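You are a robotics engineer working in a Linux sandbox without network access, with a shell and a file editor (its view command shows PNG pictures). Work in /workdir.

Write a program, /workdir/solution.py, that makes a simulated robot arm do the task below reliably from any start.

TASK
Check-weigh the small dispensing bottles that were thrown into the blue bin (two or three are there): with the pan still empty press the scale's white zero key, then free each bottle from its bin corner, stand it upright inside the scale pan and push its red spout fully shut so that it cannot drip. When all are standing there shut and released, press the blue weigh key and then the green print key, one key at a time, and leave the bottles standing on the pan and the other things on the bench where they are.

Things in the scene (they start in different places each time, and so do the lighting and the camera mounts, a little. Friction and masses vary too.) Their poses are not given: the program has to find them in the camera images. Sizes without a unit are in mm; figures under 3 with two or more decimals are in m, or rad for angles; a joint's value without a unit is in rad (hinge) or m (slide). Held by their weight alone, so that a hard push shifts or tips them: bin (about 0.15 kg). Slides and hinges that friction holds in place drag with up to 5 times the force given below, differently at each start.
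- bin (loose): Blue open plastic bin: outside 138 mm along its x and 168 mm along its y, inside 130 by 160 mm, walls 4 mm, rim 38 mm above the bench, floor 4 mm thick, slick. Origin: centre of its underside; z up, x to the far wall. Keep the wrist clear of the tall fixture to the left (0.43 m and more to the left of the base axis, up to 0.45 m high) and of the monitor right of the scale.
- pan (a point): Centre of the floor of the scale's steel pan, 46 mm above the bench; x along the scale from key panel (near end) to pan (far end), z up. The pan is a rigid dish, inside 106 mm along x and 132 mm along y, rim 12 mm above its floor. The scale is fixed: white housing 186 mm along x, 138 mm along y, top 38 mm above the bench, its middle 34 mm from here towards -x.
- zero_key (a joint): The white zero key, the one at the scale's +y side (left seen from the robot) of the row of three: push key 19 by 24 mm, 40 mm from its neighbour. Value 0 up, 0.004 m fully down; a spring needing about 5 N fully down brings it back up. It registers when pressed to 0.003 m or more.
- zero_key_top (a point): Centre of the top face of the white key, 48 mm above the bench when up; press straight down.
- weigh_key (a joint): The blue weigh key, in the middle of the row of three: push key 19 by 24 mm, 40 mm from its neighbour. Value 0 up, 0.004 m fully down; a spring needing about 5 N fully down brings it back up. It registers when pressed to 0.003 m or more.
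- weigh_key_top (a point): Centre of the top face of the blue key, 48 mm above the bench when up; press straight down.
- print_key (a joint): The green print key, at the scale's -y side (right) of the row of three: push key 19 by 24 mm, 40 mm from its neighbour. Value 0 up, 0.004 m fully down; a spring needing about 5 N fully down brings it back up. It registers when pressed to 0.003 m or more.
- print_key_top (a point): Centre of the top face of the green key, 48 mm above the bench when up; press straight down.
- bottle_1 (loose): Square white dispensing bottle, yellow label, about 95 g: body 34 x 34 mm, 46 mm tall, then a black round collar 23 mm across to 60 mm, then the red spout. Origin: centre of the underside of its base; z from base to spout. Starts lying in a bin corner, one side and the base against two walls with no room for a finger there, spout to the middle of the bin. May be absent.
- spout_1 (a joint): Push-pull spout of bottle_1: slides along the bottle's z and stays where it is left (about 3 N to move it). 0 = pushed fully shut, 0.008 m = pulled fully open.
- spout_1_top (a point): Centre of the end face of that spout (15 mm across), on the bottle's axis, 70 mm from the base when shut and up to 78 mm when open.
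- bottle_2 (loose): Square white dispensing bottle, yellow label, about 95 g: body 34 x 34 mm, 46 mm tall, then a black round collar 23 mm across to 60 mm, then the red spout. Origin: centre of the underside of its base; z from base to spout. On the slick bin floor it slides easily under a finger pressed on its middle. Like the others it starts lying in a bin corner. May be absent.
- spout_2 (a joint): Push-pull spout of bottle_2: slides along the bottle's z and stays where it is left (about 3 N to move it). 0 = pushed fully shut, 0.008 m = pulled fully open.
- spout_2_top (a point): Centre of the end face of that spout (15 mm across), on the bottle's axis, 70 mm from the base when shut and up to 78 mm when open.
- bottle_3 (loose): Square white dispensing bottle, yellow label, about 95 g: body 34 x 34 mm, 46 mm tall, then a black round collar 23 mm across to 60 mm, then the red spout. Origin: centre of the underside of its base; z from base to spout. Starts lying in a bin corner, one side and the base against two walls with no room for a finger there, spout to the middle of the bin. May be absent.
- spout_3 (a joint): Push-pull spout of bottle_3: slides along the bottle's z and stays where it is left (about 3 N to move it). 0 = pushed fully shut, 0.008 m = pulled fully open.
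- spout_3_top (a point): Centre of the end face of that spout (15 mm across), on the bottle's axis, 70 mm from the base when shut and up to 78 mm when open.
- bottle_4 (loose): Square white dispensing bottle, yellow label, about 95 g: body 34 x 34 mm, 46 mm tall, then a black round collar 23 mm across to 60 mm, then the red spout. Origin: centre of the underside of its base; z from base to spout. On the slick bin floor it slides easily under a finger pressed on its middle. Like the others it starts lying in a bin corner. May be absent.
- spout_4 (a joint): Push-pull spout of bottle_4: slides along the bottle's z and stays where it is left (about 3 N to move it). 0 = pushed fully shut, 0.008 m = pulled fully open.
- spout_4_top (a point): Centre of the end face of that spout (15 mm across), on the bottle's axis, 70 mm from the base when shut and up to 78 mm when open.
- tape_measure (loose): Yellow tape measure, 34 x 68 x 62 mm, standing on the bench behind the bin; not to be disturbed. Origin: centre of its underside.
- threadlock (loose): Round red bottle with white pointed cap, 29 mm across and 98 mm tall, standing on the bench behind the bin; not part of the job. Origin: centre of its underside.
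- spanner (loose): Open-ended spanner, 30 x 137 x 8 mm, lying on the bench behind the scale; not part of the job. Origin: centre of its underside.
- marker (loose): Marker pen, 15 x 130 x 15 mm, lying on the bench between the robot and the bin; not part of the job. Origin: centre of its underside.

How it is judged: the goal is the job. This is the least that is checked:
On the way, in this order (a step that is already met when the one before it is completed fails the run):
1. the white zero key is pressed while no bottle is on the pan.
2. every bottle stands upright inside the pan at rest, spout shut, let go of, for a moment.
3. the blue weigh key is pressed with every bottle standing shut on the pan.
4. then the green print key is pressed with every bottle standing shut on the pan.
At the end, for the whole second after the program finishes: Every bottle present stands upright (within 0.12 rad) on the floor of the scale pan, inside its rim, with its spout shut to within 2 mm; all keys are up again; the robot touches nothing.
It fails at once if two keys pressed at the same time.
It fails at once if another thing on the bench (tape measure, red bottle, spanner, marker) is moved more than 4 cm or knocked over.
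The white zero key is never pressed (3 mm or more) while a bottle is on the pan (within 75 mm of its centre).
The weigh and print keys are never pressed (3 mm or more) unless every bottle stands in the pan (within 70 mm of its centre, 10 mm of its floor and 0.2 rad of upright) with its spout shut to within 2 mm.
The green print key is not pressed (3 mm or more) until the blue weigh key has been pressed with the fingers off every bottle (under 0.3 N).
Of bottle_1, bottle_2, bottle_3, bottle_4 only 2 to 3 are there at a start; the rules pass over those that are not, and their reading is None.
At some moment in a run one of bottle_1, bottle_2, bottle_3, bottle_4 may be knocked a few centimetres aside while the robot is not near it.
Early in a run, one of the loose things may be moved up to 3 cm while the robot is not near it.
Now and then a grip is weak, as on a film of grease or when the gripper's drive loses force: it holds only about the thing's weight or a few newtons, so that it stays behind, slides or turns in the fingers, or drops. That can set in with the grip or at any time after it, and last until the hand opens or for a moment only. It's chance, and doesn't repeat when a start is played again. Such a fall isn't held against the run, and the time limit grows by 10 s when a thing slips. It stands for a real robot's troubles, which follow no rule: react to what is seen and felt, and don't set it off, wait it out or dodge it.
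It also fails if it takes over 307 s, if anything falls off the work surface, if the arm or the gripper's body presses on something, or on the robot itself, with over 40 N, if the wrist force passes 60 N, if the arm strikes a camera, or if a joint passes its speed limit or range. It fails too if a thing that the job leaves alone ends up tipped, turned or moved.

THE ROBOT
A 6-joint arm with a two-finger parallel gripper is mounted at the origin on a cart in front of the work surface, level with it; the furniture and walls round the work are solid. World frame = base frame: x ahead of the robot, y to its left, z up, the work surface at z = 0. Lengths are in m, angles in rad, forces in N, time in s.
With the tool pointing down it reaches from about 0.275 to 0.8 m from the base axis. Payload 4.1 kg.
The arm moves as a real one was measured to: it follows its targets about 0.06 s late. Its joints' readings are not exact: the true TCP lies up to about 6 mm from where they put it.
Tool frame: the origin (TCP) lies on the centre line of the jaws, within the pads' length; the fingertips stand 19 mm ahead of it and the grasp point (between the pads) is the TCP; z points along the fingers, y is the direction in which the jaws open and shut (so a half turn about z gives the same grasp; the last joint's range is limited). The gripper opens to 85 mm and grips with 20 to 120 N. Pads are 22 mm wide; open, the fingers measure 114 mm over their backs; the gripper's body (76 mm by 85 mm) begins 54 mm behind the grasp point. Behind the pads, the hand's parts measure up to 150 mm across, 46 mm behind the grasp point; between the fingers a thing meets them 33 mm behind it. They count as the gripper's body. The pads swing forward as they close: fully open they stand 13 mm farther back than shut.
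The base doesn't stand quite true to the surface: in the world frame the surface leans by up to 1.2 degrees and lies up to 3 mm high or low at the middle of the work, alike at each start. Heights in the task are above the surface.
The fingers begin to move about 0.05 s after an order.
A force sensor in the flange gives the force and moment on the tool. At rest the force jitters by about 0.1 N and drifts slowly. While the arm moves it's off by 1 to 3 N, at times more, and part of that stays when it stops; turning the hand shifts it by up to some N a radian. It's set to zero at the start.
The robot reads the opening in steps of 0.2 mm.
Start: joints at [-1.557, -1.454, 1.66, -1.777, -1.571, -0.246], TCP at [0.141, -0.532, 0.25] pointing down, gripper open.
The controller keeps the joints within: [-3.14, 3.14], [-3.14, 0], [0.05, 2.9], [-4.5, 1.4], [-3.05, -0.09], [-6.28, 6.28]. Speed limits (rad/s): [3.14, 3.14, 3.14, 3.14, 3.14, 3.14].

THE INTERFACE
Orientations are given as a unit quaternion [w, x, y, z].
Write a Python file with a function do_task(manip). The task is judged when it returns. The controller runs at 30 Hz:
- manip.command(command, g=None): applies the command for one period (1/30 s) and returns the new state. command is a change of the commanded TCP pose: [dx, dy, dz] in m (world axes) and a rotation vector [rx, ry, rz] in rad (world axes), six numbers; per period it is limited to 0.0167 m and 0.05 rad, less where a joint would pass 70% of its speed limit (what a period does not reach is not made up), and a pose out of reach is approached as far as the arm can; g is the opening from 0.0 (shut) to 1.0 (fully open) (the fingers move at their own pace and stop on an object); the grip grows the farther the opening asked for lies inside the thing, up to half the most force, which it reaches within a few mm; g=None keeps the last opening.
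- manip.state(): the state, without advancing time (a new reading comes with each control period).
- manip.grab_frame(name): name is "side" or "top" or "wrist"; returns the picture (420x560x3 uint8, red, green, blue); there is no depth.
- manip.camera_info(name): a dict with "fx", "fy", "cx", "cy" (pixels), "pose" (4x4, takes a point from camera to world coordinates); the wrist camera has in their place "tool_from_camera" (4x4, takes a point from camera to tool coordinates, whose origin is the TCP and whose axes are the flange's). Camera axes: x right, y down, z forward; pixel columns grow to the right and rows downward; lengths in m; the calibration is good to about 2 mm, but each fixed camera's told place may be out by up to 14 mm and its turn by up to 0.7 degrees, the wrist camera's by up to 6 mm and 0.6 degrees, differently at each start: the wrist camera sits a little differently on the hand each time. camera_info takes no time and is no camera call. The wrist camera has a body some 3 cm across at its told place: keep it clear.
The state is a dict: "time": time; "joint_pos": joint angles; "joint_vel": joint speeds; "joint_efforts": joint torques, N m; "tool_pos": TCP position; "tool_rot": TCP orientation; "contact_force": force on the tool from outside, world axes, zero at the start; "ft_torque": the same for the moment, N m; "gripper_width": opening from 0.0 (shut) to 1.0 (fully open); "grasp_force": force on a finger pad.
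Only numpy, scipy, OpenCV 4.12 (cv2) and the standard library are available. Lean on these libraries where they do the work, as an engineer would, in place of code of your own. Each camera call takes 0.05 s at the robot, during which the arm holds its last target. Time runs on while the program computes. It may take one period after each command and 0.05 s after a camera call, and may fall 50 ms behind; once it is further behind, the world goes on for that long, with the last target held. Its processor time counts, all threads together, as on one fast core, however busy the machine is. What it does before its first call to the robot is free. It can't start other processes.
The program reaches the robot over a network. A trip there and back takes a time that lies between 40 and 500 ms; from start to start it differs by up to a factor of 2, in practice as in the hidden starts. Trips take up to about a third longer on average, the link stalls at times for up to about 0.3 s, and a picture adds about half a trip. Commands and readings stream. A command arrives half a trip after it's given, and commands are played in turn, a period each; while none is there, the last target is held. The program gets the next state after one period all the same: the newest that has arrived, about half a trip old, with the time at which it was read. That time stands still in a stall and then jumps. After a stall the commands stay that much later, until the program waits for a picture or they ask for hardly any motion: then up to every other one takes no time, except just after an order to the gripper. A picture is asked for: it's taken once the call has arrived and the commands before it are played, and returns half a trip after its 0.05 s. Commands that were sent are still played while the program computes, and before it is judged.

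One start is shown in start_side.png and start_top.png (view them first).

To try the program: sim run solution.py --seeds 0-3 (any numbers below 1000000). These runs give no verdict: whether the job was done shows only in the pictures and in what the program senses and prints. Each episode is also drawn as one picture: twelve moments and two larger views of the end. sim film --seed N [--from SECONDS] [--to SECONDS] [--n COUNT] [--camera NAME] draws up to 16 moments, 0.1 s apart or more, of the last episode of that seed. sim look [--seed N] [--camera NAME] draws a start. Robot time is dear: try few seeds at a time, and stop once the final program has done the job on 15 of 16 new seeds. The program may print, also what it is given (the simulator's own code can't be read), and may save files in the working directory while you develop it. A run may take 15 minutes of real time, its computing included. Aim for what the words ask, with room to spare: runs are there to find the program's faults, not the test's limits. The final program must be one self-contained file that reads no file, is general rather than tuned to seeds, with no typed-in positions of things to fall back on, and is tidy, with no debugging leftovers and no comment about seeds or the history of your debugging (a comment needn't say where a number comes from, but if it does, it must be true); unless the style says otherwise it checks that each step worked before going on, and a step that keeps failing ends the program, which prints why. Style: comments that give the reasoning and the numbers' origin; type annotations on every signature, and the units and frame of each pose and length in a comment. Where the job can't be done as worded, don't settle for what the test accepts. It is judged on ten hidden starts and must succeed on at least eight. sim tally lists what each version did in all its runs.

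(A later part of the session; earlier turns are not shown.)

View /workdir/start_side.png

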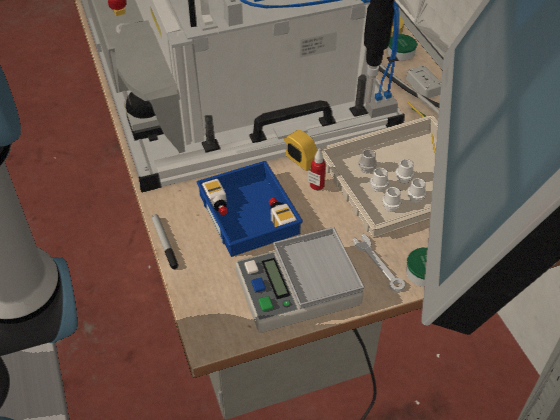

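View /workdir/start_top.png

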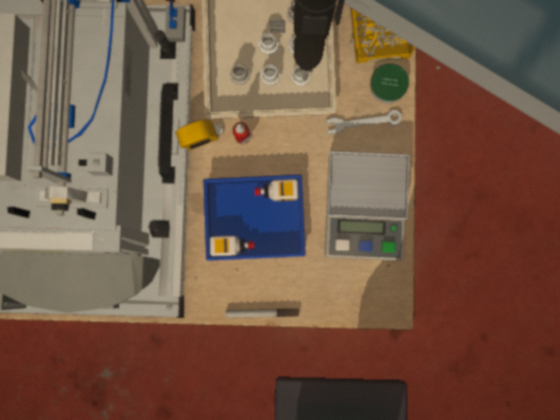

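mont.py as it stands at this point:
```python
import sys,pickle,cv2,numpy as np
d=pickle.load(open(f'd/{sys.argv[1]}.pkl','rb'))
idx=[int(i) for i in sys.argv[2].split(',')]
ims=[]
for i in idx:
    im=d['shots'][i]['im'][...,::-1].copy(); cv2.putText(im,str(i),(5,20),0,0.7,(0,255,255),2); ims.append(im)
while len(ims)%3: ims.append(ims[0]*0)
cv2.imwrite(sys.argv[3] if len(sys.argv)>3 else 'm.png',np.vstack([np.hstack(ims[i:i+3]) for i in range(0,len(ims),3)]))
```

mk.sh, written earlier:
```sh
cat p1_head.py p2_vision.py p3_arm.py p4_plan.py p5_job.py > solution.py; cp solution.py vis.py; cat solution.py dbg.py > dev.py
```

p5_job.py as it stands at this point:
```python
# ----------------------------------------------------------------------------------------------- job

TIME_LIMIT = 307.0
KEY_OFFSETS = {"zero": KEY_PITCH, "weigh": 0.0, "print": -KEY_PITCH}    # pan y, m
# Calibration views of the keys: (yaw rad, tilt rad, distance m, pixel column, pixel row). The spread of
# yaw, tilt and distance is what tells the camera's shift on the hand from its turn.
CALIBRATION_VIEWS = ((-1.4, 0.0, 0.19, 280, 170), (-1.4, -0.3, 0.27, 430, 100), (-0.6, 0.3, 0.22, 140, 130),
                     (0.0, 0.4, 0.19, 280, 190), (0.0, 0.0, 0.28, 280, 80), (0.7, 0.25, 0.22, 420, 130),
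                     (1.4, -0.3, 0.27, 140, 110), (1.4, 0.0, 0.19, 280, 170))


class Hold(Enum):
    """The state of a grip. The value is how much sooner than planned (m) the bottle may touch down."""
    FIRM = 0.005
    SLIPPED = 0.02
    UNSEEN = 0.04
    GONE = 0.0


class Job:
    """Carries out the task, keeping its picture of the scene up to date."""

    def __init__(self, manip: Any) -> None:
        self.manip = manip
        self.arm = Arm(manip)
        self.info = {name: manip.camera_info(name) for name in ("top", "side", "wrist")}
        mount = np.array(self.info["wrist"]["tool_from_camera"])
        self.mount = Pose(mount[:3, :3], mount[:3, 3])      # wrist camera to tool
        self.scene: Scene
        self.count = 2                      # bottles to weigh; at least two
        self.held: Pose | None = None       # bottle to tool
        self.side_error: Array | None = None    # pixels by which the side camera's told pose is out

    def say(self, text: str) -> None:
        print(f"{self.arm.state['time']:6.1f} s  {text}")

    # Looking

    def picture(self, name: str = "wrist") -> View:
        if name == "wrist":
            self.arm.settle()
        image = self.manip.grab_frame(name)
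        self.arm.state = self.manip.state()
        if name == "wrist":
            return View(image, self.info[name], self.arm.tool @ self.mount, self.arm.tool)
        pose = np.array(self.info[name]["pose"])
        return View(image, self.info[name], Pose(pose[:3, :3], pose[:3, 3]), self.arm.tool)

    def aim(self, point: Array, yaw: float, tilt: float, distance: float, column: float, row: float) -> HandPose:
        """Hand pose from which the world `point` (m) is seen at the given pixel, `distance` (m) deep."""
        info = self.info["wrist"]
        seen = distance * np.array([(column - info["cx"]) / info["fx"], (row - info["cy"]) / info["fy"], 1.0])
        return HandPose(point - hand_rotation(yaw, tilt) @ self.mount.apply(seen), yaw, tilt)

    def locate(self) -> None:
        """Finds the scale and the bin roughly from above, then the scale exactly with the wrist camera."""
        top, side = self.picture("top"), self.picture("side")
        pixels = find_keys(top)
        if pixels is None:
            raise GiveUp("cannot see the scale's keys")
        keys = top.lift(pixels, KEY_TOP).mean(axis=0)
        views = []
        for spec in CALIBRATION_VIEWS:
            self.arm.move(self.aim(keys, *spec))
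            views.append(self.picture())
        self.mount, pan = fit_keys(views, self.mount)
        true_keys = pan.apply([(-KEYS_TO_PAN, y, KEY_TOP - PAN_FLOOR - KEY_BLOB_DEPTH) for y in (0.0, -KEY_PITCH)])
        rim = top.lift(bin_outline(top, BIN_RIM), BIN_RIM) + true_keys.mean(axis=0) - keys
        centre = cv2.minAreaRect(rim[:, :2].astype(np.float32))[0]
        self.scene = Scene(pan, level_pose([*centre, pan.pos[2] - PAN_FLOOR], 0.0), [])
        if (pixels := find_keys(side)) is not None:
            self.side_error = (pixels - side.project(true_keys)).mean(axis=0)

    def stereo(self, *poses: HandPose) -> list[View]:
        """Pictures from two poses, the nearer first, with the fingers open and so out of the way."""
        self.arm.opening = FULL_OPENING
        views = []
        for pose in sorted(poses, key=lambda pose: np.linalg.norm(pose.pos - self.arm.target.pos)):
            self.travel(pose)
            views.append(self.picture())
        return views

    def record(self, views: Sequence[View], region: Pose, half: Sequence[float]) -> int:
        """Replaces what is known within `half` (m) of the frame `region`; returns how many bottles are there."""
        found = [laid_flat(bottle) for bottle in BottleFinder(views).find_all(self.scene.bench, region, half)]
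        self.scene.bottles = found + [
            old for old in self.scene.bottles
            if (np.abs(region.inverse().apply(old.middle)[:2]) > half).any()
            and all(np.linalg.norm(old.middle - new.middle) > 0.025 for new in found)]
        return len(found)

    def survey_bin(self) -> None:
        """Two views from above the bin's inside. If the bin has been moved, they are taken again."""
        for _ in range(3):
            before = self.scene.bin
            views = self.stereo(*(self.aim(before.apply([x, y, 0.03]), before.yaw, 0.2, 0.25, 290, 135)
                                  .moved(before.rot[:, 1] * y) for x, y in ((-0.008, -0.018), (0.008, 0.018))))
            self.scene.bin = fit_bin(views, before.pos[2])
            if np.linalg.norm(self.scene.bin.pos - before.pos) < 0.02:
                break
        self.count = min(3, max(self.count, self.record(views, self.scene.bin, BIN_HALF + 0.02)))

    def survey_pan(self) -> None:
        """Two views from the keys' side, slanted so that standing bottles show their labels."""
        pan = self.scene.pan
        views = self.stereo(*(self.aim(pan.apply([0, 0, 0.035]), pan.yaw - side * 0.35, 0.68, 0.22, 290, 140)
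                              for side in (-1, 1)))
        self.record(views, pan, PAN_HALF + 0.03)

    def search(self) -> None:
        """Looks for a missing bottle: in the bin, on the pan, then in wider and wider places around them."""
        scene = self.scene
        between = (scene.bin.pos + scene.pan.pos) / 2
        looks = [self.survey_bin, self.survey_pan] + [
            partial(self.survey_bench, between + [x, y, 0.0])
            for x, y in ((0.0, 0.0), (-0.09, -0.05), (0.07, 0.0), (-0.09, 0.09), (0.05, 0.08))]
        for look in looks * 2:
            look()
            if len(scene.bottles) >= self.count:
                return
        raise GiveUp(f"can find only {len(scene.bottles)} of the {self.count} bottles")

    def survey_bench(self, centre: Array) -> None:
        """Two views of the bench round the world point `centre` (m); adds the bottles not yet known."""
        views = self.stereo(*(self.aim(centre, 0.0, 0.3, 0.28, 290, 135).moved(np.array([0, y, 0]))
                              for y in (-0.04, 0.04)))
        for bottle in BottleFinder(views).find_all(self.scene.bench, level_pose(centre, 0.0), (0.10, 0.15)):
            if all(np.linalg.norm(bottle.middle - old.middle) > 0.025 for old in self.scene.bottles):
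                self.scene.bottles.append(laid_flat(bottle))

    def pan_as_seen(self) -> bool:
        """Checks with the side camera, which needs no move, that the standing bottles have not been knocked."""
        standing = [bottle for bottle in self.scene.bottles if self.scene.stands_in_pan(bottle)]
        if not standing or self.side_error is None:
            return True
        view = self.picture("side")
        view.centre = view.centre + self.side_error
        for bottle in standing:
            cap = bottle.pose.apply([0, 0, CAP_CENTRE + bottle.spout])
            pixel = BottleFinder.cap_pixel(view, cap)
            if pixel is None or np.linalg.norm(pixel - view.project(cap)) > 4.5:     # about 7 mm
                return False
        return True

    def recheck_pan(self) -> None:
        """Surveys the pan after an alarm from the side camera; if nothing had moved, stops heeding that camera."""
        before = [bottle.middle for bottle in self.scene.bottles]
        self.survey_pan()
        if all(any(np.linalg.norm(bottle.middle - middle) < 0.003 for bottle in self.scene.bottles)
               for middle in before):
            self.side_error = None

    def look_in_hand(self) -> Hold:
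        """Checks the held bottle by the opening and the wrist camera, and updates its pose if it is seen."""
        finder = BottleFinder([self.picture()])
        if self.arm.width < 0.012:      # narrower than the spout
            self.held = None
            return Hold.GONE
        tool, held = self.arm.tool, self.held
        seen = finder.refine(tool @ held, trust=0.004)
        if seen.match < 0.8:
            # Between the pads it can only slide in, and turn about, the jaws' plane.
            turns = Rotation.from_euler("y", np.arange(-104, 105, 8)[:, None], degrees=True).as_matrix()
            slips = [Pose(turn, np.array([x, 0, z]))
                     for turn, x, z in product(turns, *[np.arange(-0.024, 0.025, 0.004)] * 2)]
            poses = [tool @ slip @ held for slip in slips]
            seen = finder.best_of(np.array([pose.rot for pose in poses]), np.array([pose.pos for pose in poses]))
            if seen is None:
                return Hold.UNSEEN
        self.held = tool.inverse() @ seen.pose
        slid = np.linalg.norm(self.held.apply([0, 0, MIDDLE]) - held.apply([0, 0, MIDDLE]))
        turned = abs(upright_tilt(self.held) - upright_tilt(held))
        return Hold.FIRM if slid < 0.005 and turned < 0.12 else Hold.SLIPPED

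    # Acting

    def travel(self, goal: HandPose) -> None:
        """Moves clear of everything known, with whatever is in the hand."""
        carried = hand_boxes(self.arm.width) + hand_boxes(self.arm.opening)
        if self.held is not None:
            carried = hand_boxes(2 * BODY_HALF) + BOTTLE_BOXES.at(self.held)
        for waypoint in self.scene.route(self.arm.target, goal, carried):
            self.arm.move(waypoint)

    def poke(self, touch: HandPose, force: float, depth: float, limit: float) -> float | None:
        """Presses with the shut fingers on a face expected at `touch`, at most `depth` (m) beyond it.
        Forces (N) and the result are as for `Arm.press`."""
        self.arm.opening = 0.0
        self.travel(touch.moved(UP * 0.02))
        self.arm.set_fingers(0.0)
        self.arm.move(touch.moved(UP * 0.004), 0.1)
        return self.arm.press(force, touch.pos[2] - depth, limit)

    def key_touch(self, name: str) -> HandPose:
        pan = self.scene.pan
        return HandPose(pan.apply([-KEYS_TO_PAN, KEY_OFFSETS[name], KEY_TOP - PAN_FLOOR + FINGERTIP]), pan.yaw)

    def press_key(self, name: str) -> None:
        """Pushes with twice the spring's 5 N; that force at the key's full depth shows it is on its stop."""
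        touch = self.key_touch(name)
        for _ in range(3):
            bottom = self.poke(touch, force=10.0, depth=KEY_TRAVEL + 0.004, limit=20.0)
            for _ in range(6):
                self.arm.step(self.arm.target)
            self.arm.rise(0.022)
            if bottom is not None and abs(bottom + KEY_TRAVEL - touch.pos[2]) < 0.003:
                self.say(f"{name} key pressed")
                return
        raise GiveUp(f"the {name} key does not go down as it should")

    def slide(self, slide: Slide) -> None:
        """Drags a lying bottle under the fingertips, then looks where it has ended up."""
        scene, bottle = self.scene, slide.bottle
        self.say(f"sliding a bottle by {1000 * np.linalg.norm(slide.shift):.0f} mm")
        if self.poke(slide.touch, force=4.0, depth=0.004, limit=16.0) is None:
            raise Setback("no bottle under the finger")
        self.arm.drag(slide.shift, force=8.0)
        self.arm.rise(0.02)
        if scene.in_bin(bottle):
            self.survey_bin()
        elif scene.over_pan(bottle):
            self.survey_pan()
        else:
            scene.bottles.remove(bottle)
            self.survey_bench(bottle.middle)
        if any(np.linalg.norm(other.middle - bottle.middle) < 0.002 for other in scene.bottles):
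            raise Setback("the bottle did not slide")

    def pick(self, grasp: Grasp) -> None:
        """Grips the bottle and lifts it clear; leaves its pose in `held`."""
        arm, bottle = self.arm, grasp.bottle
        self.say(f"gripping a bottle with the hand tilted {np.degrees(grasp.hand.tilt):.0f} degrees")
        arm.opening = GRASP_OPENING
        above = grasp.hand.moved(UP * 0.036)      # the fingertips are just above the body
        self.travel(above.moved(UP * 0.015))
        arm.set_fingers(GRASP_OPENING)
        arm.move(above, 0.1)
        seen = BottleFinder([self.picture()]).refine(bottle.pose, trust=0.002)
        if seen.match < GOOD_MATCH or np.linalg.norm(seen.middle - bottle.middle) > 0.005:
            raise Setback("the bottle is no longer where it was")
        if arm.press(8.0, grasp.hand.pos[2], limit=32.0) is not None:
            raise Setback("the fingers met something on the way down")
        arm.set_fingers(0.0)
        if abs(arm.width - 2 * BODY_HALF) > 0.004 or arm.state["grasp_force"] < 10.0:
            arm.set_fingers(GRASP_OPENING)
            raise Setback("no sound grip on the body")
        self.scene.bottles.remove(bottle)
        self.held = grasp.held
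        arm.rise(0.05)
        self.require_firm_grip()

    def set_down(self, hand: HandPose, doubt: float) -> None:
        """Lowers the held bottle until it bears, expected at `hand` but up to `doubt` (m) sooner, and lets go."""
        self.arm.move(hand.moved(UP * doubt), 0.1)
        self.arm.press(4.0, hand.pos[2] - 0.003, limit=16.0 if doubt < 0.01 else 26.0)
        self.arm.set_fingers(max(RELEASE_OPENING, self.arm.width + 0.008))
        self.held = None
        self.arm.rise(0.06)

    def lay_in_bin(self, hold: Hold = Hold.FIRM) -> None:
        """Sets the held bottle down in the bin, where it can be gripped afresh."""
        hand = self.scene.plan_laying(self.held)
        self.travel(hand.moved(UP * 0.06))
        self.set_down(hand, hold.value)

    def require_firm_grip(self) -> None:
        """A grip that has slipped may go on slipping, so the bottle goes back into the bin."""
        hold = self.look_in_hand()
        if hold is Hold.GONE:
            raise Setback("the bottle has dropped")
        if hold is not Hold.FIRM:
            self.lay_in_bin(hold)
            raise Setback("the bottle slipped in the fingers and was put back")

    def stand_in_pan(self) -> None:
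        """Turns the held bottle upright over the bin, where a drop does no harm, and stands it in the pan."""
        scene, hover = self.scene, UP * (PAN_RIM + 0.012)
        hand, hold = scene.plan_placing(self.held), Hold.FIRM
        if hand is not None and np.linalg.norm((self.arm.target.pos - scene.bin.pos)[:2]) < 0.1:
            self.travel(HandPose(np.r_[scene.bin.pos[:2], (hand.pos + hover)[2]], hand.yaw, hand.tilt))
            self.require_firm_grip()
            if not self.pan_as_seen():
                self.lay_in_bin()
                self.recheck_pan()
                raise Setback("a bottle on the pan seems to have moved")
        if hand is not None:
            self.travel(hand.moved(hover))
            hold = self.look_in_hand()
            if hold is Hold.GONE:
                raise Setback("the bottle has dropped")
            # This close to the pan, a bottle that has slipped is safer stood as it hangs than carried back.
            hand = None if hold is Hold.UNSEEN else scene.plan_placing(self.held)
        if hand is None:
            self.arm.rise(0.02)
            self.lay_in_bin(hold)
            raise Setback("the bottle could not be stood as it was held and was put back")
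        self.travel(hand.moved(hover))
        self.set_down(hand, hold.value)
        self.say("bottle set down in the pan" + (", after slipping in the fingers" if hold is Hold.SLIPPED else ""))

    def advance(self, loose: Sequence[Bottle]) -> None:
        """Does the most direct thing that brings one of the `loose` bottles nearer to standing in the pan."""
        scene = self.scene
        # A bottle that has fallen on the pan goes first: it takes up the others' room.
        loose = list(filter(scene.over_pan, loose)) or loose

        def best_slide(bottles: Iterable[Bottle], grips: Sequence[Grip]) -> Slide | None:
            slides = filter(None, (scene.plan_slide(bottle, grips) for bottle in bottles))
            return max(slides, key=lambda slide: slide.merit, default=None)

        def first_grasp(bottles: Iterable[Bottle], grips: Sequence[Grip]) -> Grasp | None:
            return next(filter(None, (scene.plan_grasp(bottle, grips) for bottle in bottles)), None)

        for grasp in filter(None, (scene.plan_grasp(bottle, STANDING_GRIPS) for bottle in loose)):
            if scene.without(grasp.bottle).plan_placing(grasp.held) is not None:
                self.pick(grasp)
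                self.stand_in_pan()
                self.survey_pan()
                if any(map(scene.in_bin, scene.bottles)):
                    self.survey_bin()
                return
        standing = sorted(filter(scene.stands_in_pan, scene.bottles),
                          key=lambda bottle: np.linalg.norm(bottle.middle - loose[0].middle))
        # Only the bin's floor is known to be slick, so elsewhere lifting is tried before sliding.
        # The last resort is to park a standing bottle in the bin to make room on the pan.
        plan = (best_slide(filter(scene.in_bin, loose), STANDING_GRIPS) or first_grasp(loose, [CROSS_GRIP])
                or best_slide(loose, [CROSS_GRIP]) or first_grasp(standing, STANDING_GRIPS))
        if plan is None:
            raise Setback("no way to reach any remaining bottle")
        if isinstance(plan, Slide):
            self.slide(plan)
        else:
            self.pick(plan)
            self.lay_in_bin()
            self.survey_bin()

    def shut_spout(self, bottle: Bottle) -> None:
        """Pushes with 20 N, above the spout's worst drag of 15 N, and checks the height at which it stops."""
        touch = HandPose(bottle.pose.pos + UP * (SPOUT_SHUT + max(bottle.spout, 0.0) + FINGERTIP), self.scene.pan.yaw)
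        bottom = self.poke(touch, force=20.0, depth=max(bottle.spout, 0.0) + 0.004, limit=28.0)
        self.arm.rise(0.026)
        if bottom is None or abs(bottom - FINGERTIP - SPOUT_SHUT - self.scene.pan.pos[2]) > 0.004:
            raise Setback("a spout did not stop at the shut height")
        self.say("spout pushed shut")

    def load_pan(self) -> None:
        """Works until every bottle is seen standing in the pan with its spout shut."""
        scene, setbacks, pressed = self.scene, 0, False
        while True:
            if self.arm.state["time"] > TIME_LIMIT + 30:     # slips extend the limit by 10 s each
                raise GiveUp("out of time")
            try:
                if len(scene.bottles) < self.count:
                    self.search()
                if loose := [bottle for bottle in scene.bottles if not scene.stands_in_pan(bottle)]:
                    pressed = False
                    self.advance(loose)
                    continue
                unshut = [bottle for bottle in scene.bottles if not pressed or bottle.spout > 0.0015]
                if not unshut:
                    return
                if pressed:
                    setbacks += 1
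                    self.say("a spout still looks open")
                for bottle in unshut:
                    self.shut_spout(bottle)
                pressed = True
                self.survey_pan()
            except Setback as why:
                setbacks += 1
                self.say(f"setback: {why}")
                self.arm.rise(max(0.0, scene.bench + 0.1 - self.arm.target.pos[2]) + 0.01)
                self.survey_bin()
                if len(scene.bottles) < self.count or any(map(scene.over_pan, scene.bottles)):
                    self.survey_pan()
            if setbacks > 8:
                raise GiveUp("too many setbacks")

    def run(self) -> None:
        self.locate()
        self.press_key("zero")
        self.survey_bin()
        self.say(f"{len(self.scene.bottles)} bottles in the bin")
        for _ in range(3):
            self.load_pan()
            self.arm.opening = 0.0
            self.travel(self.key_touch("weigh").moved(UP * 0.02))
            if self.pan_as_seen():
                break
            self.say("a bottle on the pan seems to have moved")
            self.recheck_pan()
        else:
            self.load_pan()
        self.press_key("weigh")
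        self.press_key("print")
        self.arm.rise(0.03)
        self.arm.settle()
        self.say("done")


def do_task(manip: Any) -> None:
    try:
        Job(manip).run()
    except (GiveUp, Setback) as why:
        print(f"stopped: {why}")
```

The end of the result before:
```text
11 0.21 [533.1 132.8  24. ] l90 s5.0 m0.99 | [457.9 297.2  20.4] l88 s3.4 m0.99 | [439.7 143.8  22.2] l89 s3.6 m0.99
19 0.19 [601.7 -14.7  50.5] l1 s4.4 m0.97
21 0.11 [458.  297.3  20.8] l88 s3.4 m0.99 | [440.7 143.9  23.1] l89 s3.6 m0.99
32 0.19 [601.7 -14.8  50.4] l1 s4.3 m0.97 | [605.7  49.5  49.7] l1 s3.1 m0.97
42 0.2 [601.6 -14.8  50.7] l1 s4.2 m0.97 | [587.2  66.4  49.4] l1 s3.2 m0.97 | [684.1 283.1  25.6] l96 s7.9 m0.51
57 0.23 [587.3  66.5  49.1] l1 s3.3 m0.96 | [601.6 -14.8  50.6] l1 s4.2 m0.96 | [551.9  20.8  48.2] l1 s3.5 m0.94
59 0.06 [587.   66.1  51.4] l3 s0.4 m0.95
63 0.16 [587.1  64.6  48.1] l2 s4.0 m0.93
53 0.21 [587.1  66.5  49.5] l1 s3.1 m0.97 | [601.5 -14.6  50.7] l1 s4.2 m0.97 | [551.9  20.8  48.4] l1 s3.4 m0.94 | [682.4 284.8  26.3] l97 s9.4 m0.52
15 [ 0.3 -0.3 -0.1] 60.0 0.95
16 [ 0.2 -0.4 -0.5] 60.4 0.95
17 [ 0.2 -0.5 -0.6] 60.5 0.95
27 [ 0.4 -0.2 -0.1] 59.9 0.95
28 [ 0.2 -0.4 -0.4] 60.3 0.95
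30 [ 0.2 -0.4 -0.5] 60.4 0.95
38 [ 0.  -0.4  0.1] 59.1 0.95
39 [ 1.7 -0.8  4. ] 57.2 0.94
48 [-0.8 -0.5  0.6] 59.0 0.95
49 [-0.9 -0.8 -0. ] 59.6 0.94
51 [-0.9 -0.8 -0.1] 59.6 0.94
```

```bash
cd /workdir; python3 - <<'E'
s=open('p5_job.py').read()
a="""            if all(np.linalg.norm(bottle.middle - old.middle) > 0.025 for old in self.scene.bottles):
"""
assert a in s
s=s.replace(a,"""            # The yellow tape measure beside the red bottle can half pass for a bottle, so be stricter here.
            if bottle.match > 0.8 and all(np.linalg.norm(bottle.middle - old.middle) > 0.025
                                          for old in self.scene.bottles):
""")
open('p5_job.py','w').write(s)
E
sh mk.sh; sim run dev.py --seeds 1,3
```

```text
seed 1: stopped at 184.59 s: the program stopped with an error, or used up its computing time (184.59 s, 2.52 s of it while the program computed)
  peaks (forces smoothed over 0.04 s; joint_speed as a share of its limit): {'wrist_N': 20.08, 'joint_speed': 0.7}
  printed:
    Traceback (most recent call last):
      File "/workdir/dev.py", line 1314, in do_task
        finally: _pk.dump(dict(shots=_shots,log=np.array(_log)),open(f'd/{tag}.pkl','wb'))
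                 ~~~~~~~~^^^^^^^^^^^^^^^^^^^^^^^^^^^^^^^^^^^^^^^^^^^^^^^^^^^^^^^^^^^^^^^^^
    OSError: [Errno 27] File too large
    r41060
       press t=16.2 F=10.0 z=65.1 above lowest 3.6
      16.9 s  zero key pressed
       [11] t=19.1 at [516.6, 241.3, 0.7] 8.0: [-48.2, 77.4, 20.4] lean 88.7 hd -89.9 s 3.8 m 0.99 | [-47.7, -77.2, 22.1] lean 89.4 hd 90.1 s 5.5 m 0.99 | [50.1, -77.5, 23.4] lean 90.9 hd 91.7 s 4.2 m 0.95
      19.1 s  3 bottles in the bin
      19.1 s  sliding a bottle by 35 mm
       press t=24.0 F=4.0 z=57.5 above lowest 3.8
       drag [34.7, 4.9, 0.0] [13.2, 5.4, 6.6, 6.9, 8.6, 9.2, 10.1, 10.2, 10.3, 10.1]
       [13] t=31.2 at [516.6, 241.4, 0.9] 8.1: [-47.6, -77.1, 21.9] lean 88.9 hd 90.1 s 5.2 m 0.99 | [-11.9, 77.4, 20.9] lean 88.4 hd -90.6 s 3.6 m 0.99 | [47.5, -76.7, 23.3] lean 89.0 hd 90.3 s 3.5 m 0.99
      31.2 s  gripping a bottle with the hand tilted -30 degrees
       [14] refine d=[-0.2, -0.1, -0.5] rot=[0.2, 0.5, -0.3] m=0.97 w=46.1 gf=0
       press t=36.9 F=8.0 z=None above lowest None
       [15] refine d=[0.8, -0.2, -0.7] rot=[-0.1, 1.0, -0.1] m=0.95 w=32.8 gf=60
       [16] refine d=[-1.3, -0.0, -1.1] rot=[-1.3, 8.3, -0.7] m=0.56 w=33.6 gf=14
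       press t=48.9 F=4.0 z=45.2 above lowest 18.6
      49.8 s  setback: the bottle slipped in the fingers and was put back
       [18] t=53.3 at [516.5, 241.4, 0.8] 8.1: [48.0, -76.8, 22.8] lean 88.9 hd 90.6 s 3.6 m 0.99 | [-47.9, -77.0, 21.7] lean 88.8 hd 89.9 s 5.2 m 0.99 | [-0.7, 65.5, 20.6] lean 87.4 hd -90.0 s 3.4 m 0.99
      53.3 s  gripping a bottle with the hand tilted -30 degrees
       [19] refine d=[-0.4, -0.4, -0.7] rot=[0.2, 0.7, 0.1] m=0.97 w=46.1 gf=0
       press t=59.1 F=8.0 z=None above lowest None
       [20] refine d=[0.4, -0.4, -0.8] rot=[0.3, 0.9, 0.4] m=0.95 w=32.8 gf=61
       [21] refine d=[0.1, -0.1, -0.4] rot=[0.3, -0.1, -0.0] m=0.95 w=32.8 gf=61
       side check True
       [22] refine d=[0.1, 0.0, -0.1] rot=[-0.0, -0.1, 0.0] m=0.92 w=32.8 gf=61
       press t=67.9 F=4.0 z=87.3 above lowest 8.0
      68.7 s  bottle set down in the pan
       [24] t=71.4 at [559.7, 12.9, 48.4] -0.3: 
       [26] t=73.7 at [516.5, 241.3, 0.7] 8.1: [47.7, -77.0, 23.3] lean 89.5 hd 90.2 s 3.6 m 0.99 | [-47.6, -77.1, 22.0] lean 89.0 hd 90.3 s 5.4 m 0.99
       [28] t=74.9 at [516.5, 241.4, 0.8] 8.1: [47.4, -76.5, 23.3] lean 88.3 hd 90.3 s 3.3 m 0.99 | [-48.2, -77.1, 22.0] lean 89.0 hd 89.7 s 5.3 m 0.99
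       [30] t=77.7 at [559.7, 12.9, 48.4] -0.3: [-5.4, 13.3, 0.5] lean 1.1 hd -162.2 s 5.3 m 0.85
      77.7 s  sliding a bottle by 30 mm
       press t=81.2 F=4.0 z=58.4 above lowest 3.2
       drag [30.4, -0.7, 0.0] [13.9, 5.9, 6.8, 7.8, 9.2, 10.2, 11.0, 11.3, 11.3]
       [32] t=86.7 at [526.7, 240.0, 0.8] 13.5: [-34.0, -76.4, 22.5] lean 89.5 hd 85.8 s 5.3 m 0.98 | [51.5, -77.9, 25.1] lean 93.5 hd 92.3 s 5.3 m 0.88
      86.7 s  sliding a bottle by 15 mm
       press t=90.2 F=4.0 z=58.9 above lowest 3.3
       drag [14.6, 3.5, 0.0] [12.9, 5.4, 6.6, 7.4, 8.7, 9.3]
       [34] t=94.9 at [526.7, 240.0, 1.0] 13.5: [-18.5, -76.5, 22.3] lean 89.0 hd 85.8 s 5.3 m 0.98 | [49.2, -77.0, 22.8] lean 89.3 hd 91.3 s 3.7 m 0.98
      94.9 s  gripping a bottle with the hand tilted -25 degrees
       [35] refine d=[-0.2, 0.0, -0.8] rot=[-0.3, -0.4, 0.0] m=0.97 w=46.1 gf=0
       press t=100.5 F=8.0 z=None above lowest None
       [36] refine d=[1.0, -0.2, -1.3] rot=[-0.7, -0.0, 0.3] m=0.96 w=32.8 gf=61
       [37] refine d=[-0.0, -0.2, -0.4] rot=[0.9, -0.6, -0.0] m=0.96 w=32.8 gf=61
       side check True
       [39] refine d=[0.1, -0.0, -0.1] rot=[0.1, 0.1, 0.0] m=0.93 w=32.8 gf=61
       press t=109.9 F=4.0 z=86.3 above lowest 7.7
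     110.7 s  bottle set down in the pan
       [41] t=113.8 at [559.7, 12.9, 48.4] -0.3: [-5.1, 13.5, 0.0] lean 1.2 hd -149.1 s 5.3 m 0.90
       [43] t=116.2 at [526.9, 239.7, 1.0] 13.6: [48.6, -76.9, 23.0] lean 89.4 hd 91.0 s 3.6 m 0.97
       [45] t=117.5 at [526.9, 239.8, 1.0] 13.6: [48.5, -76.8, 23.2] lean 89.4 hd 90.9 s 3.6 m 0.98
       [47] t=120.5 at [559.7, 12.9, 48.4] -0.3: [-5.2, 13.4, 0.2] lean 1.2 hd -157.5 s 5.5 m 0.88
       [49] t=122.8 at [543.3, 126.3, 24.7] 0.0: [48.6, 50.4, -2.0] lean 87.3 hd 105.1 s 3.3 m 0.92
       [51] t=124.9 at [453.3, 76.3, 24.7] 0.0: 
       [53] t=127.1 at [613.3, 126.3, 24.7] 0.0: [-22.5, 50.1, -1.7] lean 87.1 hd 104.0 s 3.2 m 0.99
       [55] t=129.5 at [453.3, 216.3, 24.7] 0.0: 
       [57] t=131.7 at [593.3, 206.3, 24.7] 0.0: [-2.2, -30.4, -0.6] lean 90.2 hd 103.7 s 4.2 m 0.99
       [59] t=133.5 at [526.8, 239.7, 1.0] 13.6: [50.4, -76.7, 23.3] lean 89.3 hd 92.4 s 3.6 m 0.94
       [61] t=136.7 at [559.7, 12.9, 48.4] -0.3: [-5.5, 13.3, 0.5] lean 0.9 hd -155.7 s 5.1 m 0.87 | [6.8, -45.2, -1.6] lean 0.6 hd -138.1 s 5.9 m 0.65
     136.7 s  gripping a bottle with the hand tilted 0 degrees
       [62] refine d=[-0.5, 0.9, -0.1] rot=[0.3, 0.1, 0.7] m=0.93 w=46.1 gf=0
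       press t=143.7 F=8.0 z=None above lowest None
       [63] refine d=[-0.2, -0.1, -1.5] rot=[0.3, 0.7, 0.2] m=0.89 w=32.3 gf=62
       press t=148.4 F=4.0 z=55.0 above lowest 4.5
       [65] t=152.4 at [526.9, 239.8, 1.0] 13.6: [48.1, -76.9, 23.3] lean 89.5 hd 90.6 s 3.6 m 0.98
       [67] t=153.6 at [526.9, 239.7, 1.0] 13.6: [48.5, -76.8, 23.3] lean 89.3 hd 91.0 s 3.5 m 0.98
       [69] t=156.5 at [559.7, 12.9, 48.4] -0.3: 
       [71] t=159.0 at [543.3, 126.4, 24.7] 0.0: [48.6, 50.4, -2.2] lean 87.4 hd 105.1 s 3.5 m 0.92 | [-25.9, 118.2, -18.1] lean 1.1 hd 149.9 s 3.0 m 0.87
       [73] t=161.4 at [453.3, 76.4, 24.7] 0.0: 
       [75] t=163.6 at [613.3, 126.4, 24.7] 0.0: [-22.6, 50.2, -2.1] lean 86.8 hd 104.0 s 3.1 m 0.99 | [-95.6, 117.8, -19.4] lean 2.4 hd 108.3 s 3.0 m 0.97
       [77] t=166.0 at [453.3, 216.4, 24.7] 0.0: 
       [79] t=168.2 at [593.3, 206.4, 24.7] 0.0: [-2.2, -30.4, -0.7] lean 90.1 hd 103.7 s 4.2 m 0.99 | [-76.4, 39.0, -21.7] lean 0.5 hd 146.4 s 4.3 m 0.81
       [81] t=170.1 at [526.9, 239.7, 1.0] 13.6: [48.6, -76.7, 23.2] lean 89.0 hd 91.2 s 3.6 m 0.98
       [83] t=172.9 at [559.7, 12.9, 48.4] -0.3: 
       [85] t=175.4 at [543.3, 126.4, 24.7] 0.0: [48.6, 50.4, -2.0] lean 87.4 hd 105.1 s 3.4 m 0.92 | [-24.8, 120.7, -21.3] lean 2.0 hd -142.7 s 4.9 m 0.87
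       [87] t=177.7 at [453.3, 76.4, 24.7] 0.0: 
       [89] t=179.9 at [613.3, 126.4, 24.7] 0.0: [-22.6, 50.1, -1.8] lean 87.1 hd 104.0 s 3.2 m 0.99 | [-95.7, 117.6, -19.4] lean 2.7 hd 104.8 s 2.6 m 0.97
       [91] t=182.4 at [453.3, 216.4, 24.7] 0.0: 
       [93] t=184.6 at [593.3, 206.4, 24.7] 0.0: [-2.1, -30.5, -0.6] lean 90.5 hd 103.7 s 4.3 m 0.99 | [-75.3, 39.3, -21.7] lean 1.3 hd 178.0 s 4.3 m 0.82
    stopped: can find only 2 of the 3 bottles
seed 3: stopped at 307.01 s: out of time (307.01 s, 1.15 s of it while the program computed)
  peaks (forces smoothed over 0.04 s; joint_speed as a share of its limit): {'wrist_N': 20.25, 'joint_speed': 0.58}
  printed:
    r41781
       press t=16.5 F=10.0 z=65.5 above lowest 3.4
      17.1 s  zero key pressed
       [11] t=19.3 at [506.6, 203.9, 1.4] -4.6: [-47.8, -77.3, 21.9] lean 90.7 hd 89.5 s 3.9 m 0.99 | [47.1, -77.5, 23.2] lean 90.3 hd 90.6 s 5.1 m 0.99
      19.3 s  2 bottles in the bin
      19.3 s  sliding a bottle by 32 mm
       press t=22.8 F=4.0 z=59.8 above lowest 3.4
       drag [-29.1, 12.4, 0.0] [11.4, 5.1, 5.6, 5.1, 3.9, 3.6, 3.3, 3.4, 4.3]
       [13] t=28.1 at [506.6, 203.9, 1.5] -4.6: [17.2, -67.5, 23.3] lean 90.6 hd 90.3 s 5.0 m 0.99 | [-47.7, -77.2, 22.1] lean 90.5 hd 89.5 s 3.9 m 0.99
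      28.1 s  gripping a bottle with the hand tilted -30 degrees
       [14] refine d=[0.3, 0.3, -0.5] rot=[-0.6, -0.6, 0.5] m=0.97 w=46.1 gf=0
       press t=34.0 F=8.0 z=None above lowest None
       [15] refine d=[1.2, -0.2, -0.8] rot=[-0.5, 0.1, 0.7] m=0.95 w=32.8 gf=61
       [16] refine d=[0.1, -0.0, -0.4] rot=[0.1, -1.0, 0.3] m=0.96 w=32.8 gf=61
       side check True
       [17] refine d=[-0.1, -0.0, 0.1] rot=[0.4, -0.1, -0.1] m=0.96 w=32.8 gf=61
       press t=41.5 F=4.0 z=86.6 above lowest 7.3
      42.4 s  bottle set down in the pan
       [19] t=45.0 at [589.6, 14.8, 49.1] 4.2: [24.8, -28.5, 1.9] lean 0.9 hd 138.8 s 4.3 m 0.98
       [21] t=47.2 at [506.1, 204.4, 1.4] -5.2: [-48.4, -42.7, 21.5] lean 89.5 hd 89.6 s 3.8 m 0.99
      47.2 s  sliding a bottle by 35 mm
       press t=50.8 F=4.0 z=58.1 above lowest 3.0
       drag [34.4, -8.1, 0.0] [14.6, 5.7, 7.2, 8.1, 8.9, 10.2, 11.3, 11.5, 11.2, 11.1]
       [23] t=56.3 at [506.1, 204.4, 1.5] -5.2: [-12.1, -47.8, 22.0] lean 90.4 hd 90.5 s 4.1 m 0.99
      56.3 s  gripping a bottle with the hand tilted -25 degrees
       [24] refine d=[-0.0, -0.1, -0.8] rot=[-0.5, -0.9, 0.8] m=0.97 w=46.1 gf=0
       press t=62.2 F=8.0 z=None above lowest None
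       [25] refine d=[0.6, -0.2, -1.0] rot=[-0.4, -0.2, 0.6] m=0.96 w=32.8 gf=61
       [26] refine d=[0.4, -0.1, -0.6] rot=[0.1, -0.2, -0.1] m=0.91 w=32.8 gf=61
       side check True
       [28] refine d=[0.2, -0.1, -0.2] rot=[0.4, 0.0, 0.2] m=0.93 w=32.8 gf=61
       press t=69.8 F=4.0 z=86.0 above lowest 6.8
      70.7 s  bottle set down in the pan
       [30] t=73.6 at [589.6, 14.8, 49.1] 4.2: [24.5, 32.1, 1.4] lean 0.7 hd 140.0 s 3.1 m 0.98 | [24.8, -28.4, 1.8] lean 0.8 hd 139.1 s 4.3 m 0.98
      95.4 s  setback: a press neither met its force nor reached its depth
       [32] t=98.1 at [506.2, 204.3, 1.4] -5.1: 
       [34] t=101.0 at [589.6, 14.8, 49.1] 4.2: [24.5, 32.1, 1.7] lean 0.9 hd 152.3 s -2.3 m 0.97 | [24.8, -28.3, 1.8] lean 0.8 hd 143.4 s 4.3 m 0.97
     122.9 s  setback: a press neither met its force nor reached its depth
       [36] t=125.7 at [506.1, 204.4, 1.4] -5.1: 
       [38] t=128.5 at [589.6, 14.8, 49.1] 4.2: [24.6, 32.2, 1.6] lean 1.0 hd 155.6 s -2.3 m 0.98 | [24.8, -28.3, 1.8] lean 0.8 hd 139.2 s 4.2 m 0.97
     150.4 s  setback: a press neither met its force nor reached its depth
       [40] t=153.1 at [506.2, 204.3, 1.4] -5.1: 
       [42] t=156.0 at [589.6, 14.8, 49.1] 4.2: [24.6, 32.2, 1.4] lean 0.9 hd 153.6 s -2.2 m 0.98 | [24.9, -28.4, 1.8] lean 0.8 hd 137.1 s 4.2 m 0.97
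     177.9 s  setback: a press neither met its force nor reached its depth
       [44] t=180.8 at [506.1, 204.4, 1.5] -5.1: 
       [46] t=183.6 at [589.6, 14.8, 49.1] 4.2: [24.5, 32.2, 1.7] lean 0.9 hd 154.0 s -2.3 m 0.98 | [24.7, -28.2, 2.0] lean 0.7 hd 141.0 s 4.1 m 0.97
     205.5 s  setback: a press neither met its force nor reached its depth
       [48] t=208.3 at [506.1, 204.3, 1.4] -5.1: 
       [50] t=211.3 at [589.6, 14.8, 49.1] 4.2: [24.8, -28.3, 1.8] lean 0.8 hd 141.7 s 4.3 m 0.98 | [24.5, 32.0, 1.6] lean 1.0 hd 145.8 s -2.3 m 0.98
     233.2 s  setback: a press neither met its force nor reached its depth
       [52] t=235.9 at [506.1, 204.3, 1.4] -5.1: 
       [54] t=238.8 at [589.6, 14.8, 49.1] 4.2: [24.6, 32.2, 1.5] lean 0.9 hd 154.2 s -2.2 m 0.98 | [24.9, -28.4, 1.7] lean 0.8 hd 138.2 s -2.0 m 0.97
     260.8 s  setback: a press neither met its force nor reached its depth
       [56] t=263.6 at [506.1, 204.4, 1.4] -5.1: 
       [58] t=266.5 at [589.6, 14.8, 49.1] 4.2: [24.4, 32.1, 1.6] lean 0.9 hd 148.1 s -2.3 m 0.98 | [24.8, -28.4, 1.5] lean 0.7 hd 132.1 s -1.9 m 0.98
     288.4 s  setback: a press neither met its force nor reached its depth
       [60] t=291.3 at [506.2, 204.3, 1.4] -5.1: 
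       [62] t=294.3 at [589.6, 14.8, 49.1] 4.2: [25.0, -28.5, 1.6] lean 0.8 hd 137.8 s -1.9 m 0.97 | [24.5, 32.1, 1.5] lean 0.8 hd 148.7 s -2.3 m 0.97
seed 1 drawn, picture: /workdir/pics/film_8_1.png
seed 3 drawn, picture: /workdir/pics/film_8_3.png
2 run
```

```bash
cd /workdir; ls -la d; python3 - <<'E'
import pickle,numpy as np
np.set_printoptions(precision=2,suppress=True,linewidth=150)
u=pickle._Unpickler(open('d/r41060.pkl','rb'))
try: u.load()
except Exception as e: print(e)
sh=[v for v in u.memo.values() if isinstance(v,dict) and 'mount' in v and 'im' in v]; print(len(sh))
pickle.dump(dict(shots=sh),open('d/s1.pkl','wb'))
L=pickle.load(open('d/r41781.pkl','rb'))['log']
for l in L[(L[:,0]>75.5)&(L[:,0]<81)][::5]: print(np.r_[l[0],l[1]*1e3,l[3]*1e3,l[4]*1e3,l[6]*1e3,l[7:11]])
for l in L[(L[:,0]>94)&(L[:,0]<95)][::10]: print(np.r_[l[0],l[1]*1e3,l[3]*1e3,l[4]*1e3,l[6]*1e3,l[7:11]])
E
python3 mont.py s1 16,22,23,24,29,30,40,41,60,61,64,65,68,69,31 m.png
```

View /workdir/m.png

```text
total 206760
drwxr-xr-x 2 agent agent     4096 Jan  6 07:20 .
drwxr-xr-x 4 agent agent     4096 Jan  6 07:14 ..
-rw-r--r-- 1 agent agent 12112789 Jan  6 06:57 c39520.pkl
-rw-r--r-- 1 agent agent   729853 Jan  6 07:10 c39520.png
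-rw-r--r-- 1 agent agent 12112909 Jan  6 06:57 c40341.pkl
-rw-r--r-- 1 agent agent   748288 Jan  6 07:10 c40341.png
-rw-r--r-- 1 agent agent 12834050 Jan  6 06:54 p39104.pkl
-rw-r--r-- 1 agent agent   743059 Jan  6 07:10 p39104.png
-rw-r--r-- 1 agent agent 12834050 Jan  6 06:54 p41060.pkl
-rw-r--r-- 1 agent agent   732579 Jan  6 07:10 p41060.png
-rw-r--r-- 1 agent agent 45874464 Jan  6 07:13 r40341.pkl
-rw-r--r-- 1 agent agent 67108864 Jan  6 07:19 r41060.pkl
-rw-r--r-- 1 agent agent 45859213 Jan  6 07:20 r41781.pkl

94
[ 75.51 611.39 145.53 611.37 146.52  -1.43   0.16   0.15   0.16]
[ 75.67 611.39 143.57 611.57 145.06  -2.58   0.03   6.22   6.22]
[ 75.84 611.39 142.23 611.62 143.67  -2.97  -0.25   6.19   6.2 ]
[ 76.02 611.39 140.84 611.63 142.21  -3.12  -0.09   6.21   6.21]
[ 76.18 611.39 139.43 611.6  140.83  -2.61  -0.15   6.25   6.26]
[ 76.35 611.39 138.09 611.6  139.5   -2.78  -0.05  10.35  10.35]
[ 76.52 611.39 138.06 611.96 139.42  -5.02   0.64  15.98  15.99]
[ 76.68 611.39 138.   611.92 139.44  -4.67   0.46  15.27  15.27]
[ 76.84 611.39 138.03 611.9  139.39  -4.78   0.08  15.56  15.57]
[ 77.02 611.39 138.05 611.91 139.41  -4.75   0.43  15.25  15.26]
[ 77.17 611.39 138.04 611.92 139.39  -4.91   0.2   15.84  15.85]
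[ 77.35 611.39 138.02 611.91 139.39  -4.59   0.35  15.63  15.63]
[ 77.52 611.39 138.04 611.91 139.41  -4.76   0.18  15.43  15.44]
[ 77.67 611.39 138.01 611.92 139.4   -4.85   0.14  15.53  15.53]
[ 77.84 611.39 138.03 611.92 139.41  -4.91   0.07  15.27  15.27]
[ 78.02 611.39 138.04 611.94 139.45  -4.82   0.42  15.54  15.54]
[ 78.17 611.39 138.04 611.91 139.41  -5.17   0.4   15.43  15.44]
[ 78.35 611.39 138.02 611.92 139.42  -4.71   0.08  15.33  15.34]
[ 78.51 611.39 138.02 611.91 139.42  -4.88   0.24  15.48  15.49]
[ 78.67 611.39 137.99 611.91 139.41  -4.87   0.2   15.36  15.37]
[ 78.85 611.39 138.03 611.92 139.4   -5.03   0.23  15.46  15.46]
[ 79.01 611.39 138.03 611.92 139.41  -5.07   0.    15.43  15.44]
[ 79.18 611.39 138.   611.91 139.39  -4.87   0.3   15.14  15.15]
[ 79.34 611.39 138.02 611.92 139.43  -4.98   0.09  15.58  15.59]
[ 79.52 611.39 138.01 611.9  139.39  -4.75   0.33  15.44  15.45]
[ 79.68 611.39 138.03 611.92 139.41  -5.19   0.36  15.48  15.49]
[ 79.84 611.39 138.02 611.94 139.43  -4.83   0.12  15.53  15.54]
[ 80.02 611.39 138.03 611.93 139.41  -5.05   0.35  15.74  15.75]
[ 80.17 611.39 138.02 611.93 139.41  -5.12   0.39  15.83  15.83]
[ 80.35 611.39 138.   611.93 139.41  -5.11   0.27  15.45  15.46]
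[ 80.51 611.39 138.01 611.91 139.4   -4.94   0.23  15.44  15.45]
[ 80.68 611.39 138.03 611.92 139.42  -5.06   0.3   15.43  15.43]
[ 80.84 611.39 138.03 611.91 139.4   -4.9    0.22  15.4   15.41]
[ 94.02 611.39 138.   611.93 139.42  -4.98   0.35  15.06  15.07]
[ 94.34 611.39 138.02 611.92 139.41  -5.31   0.08  15.14  15.15]
[ 94.68 611.39 138.01 611.91 139.41  -5.18   0.26  15.19  15.2 ]
```

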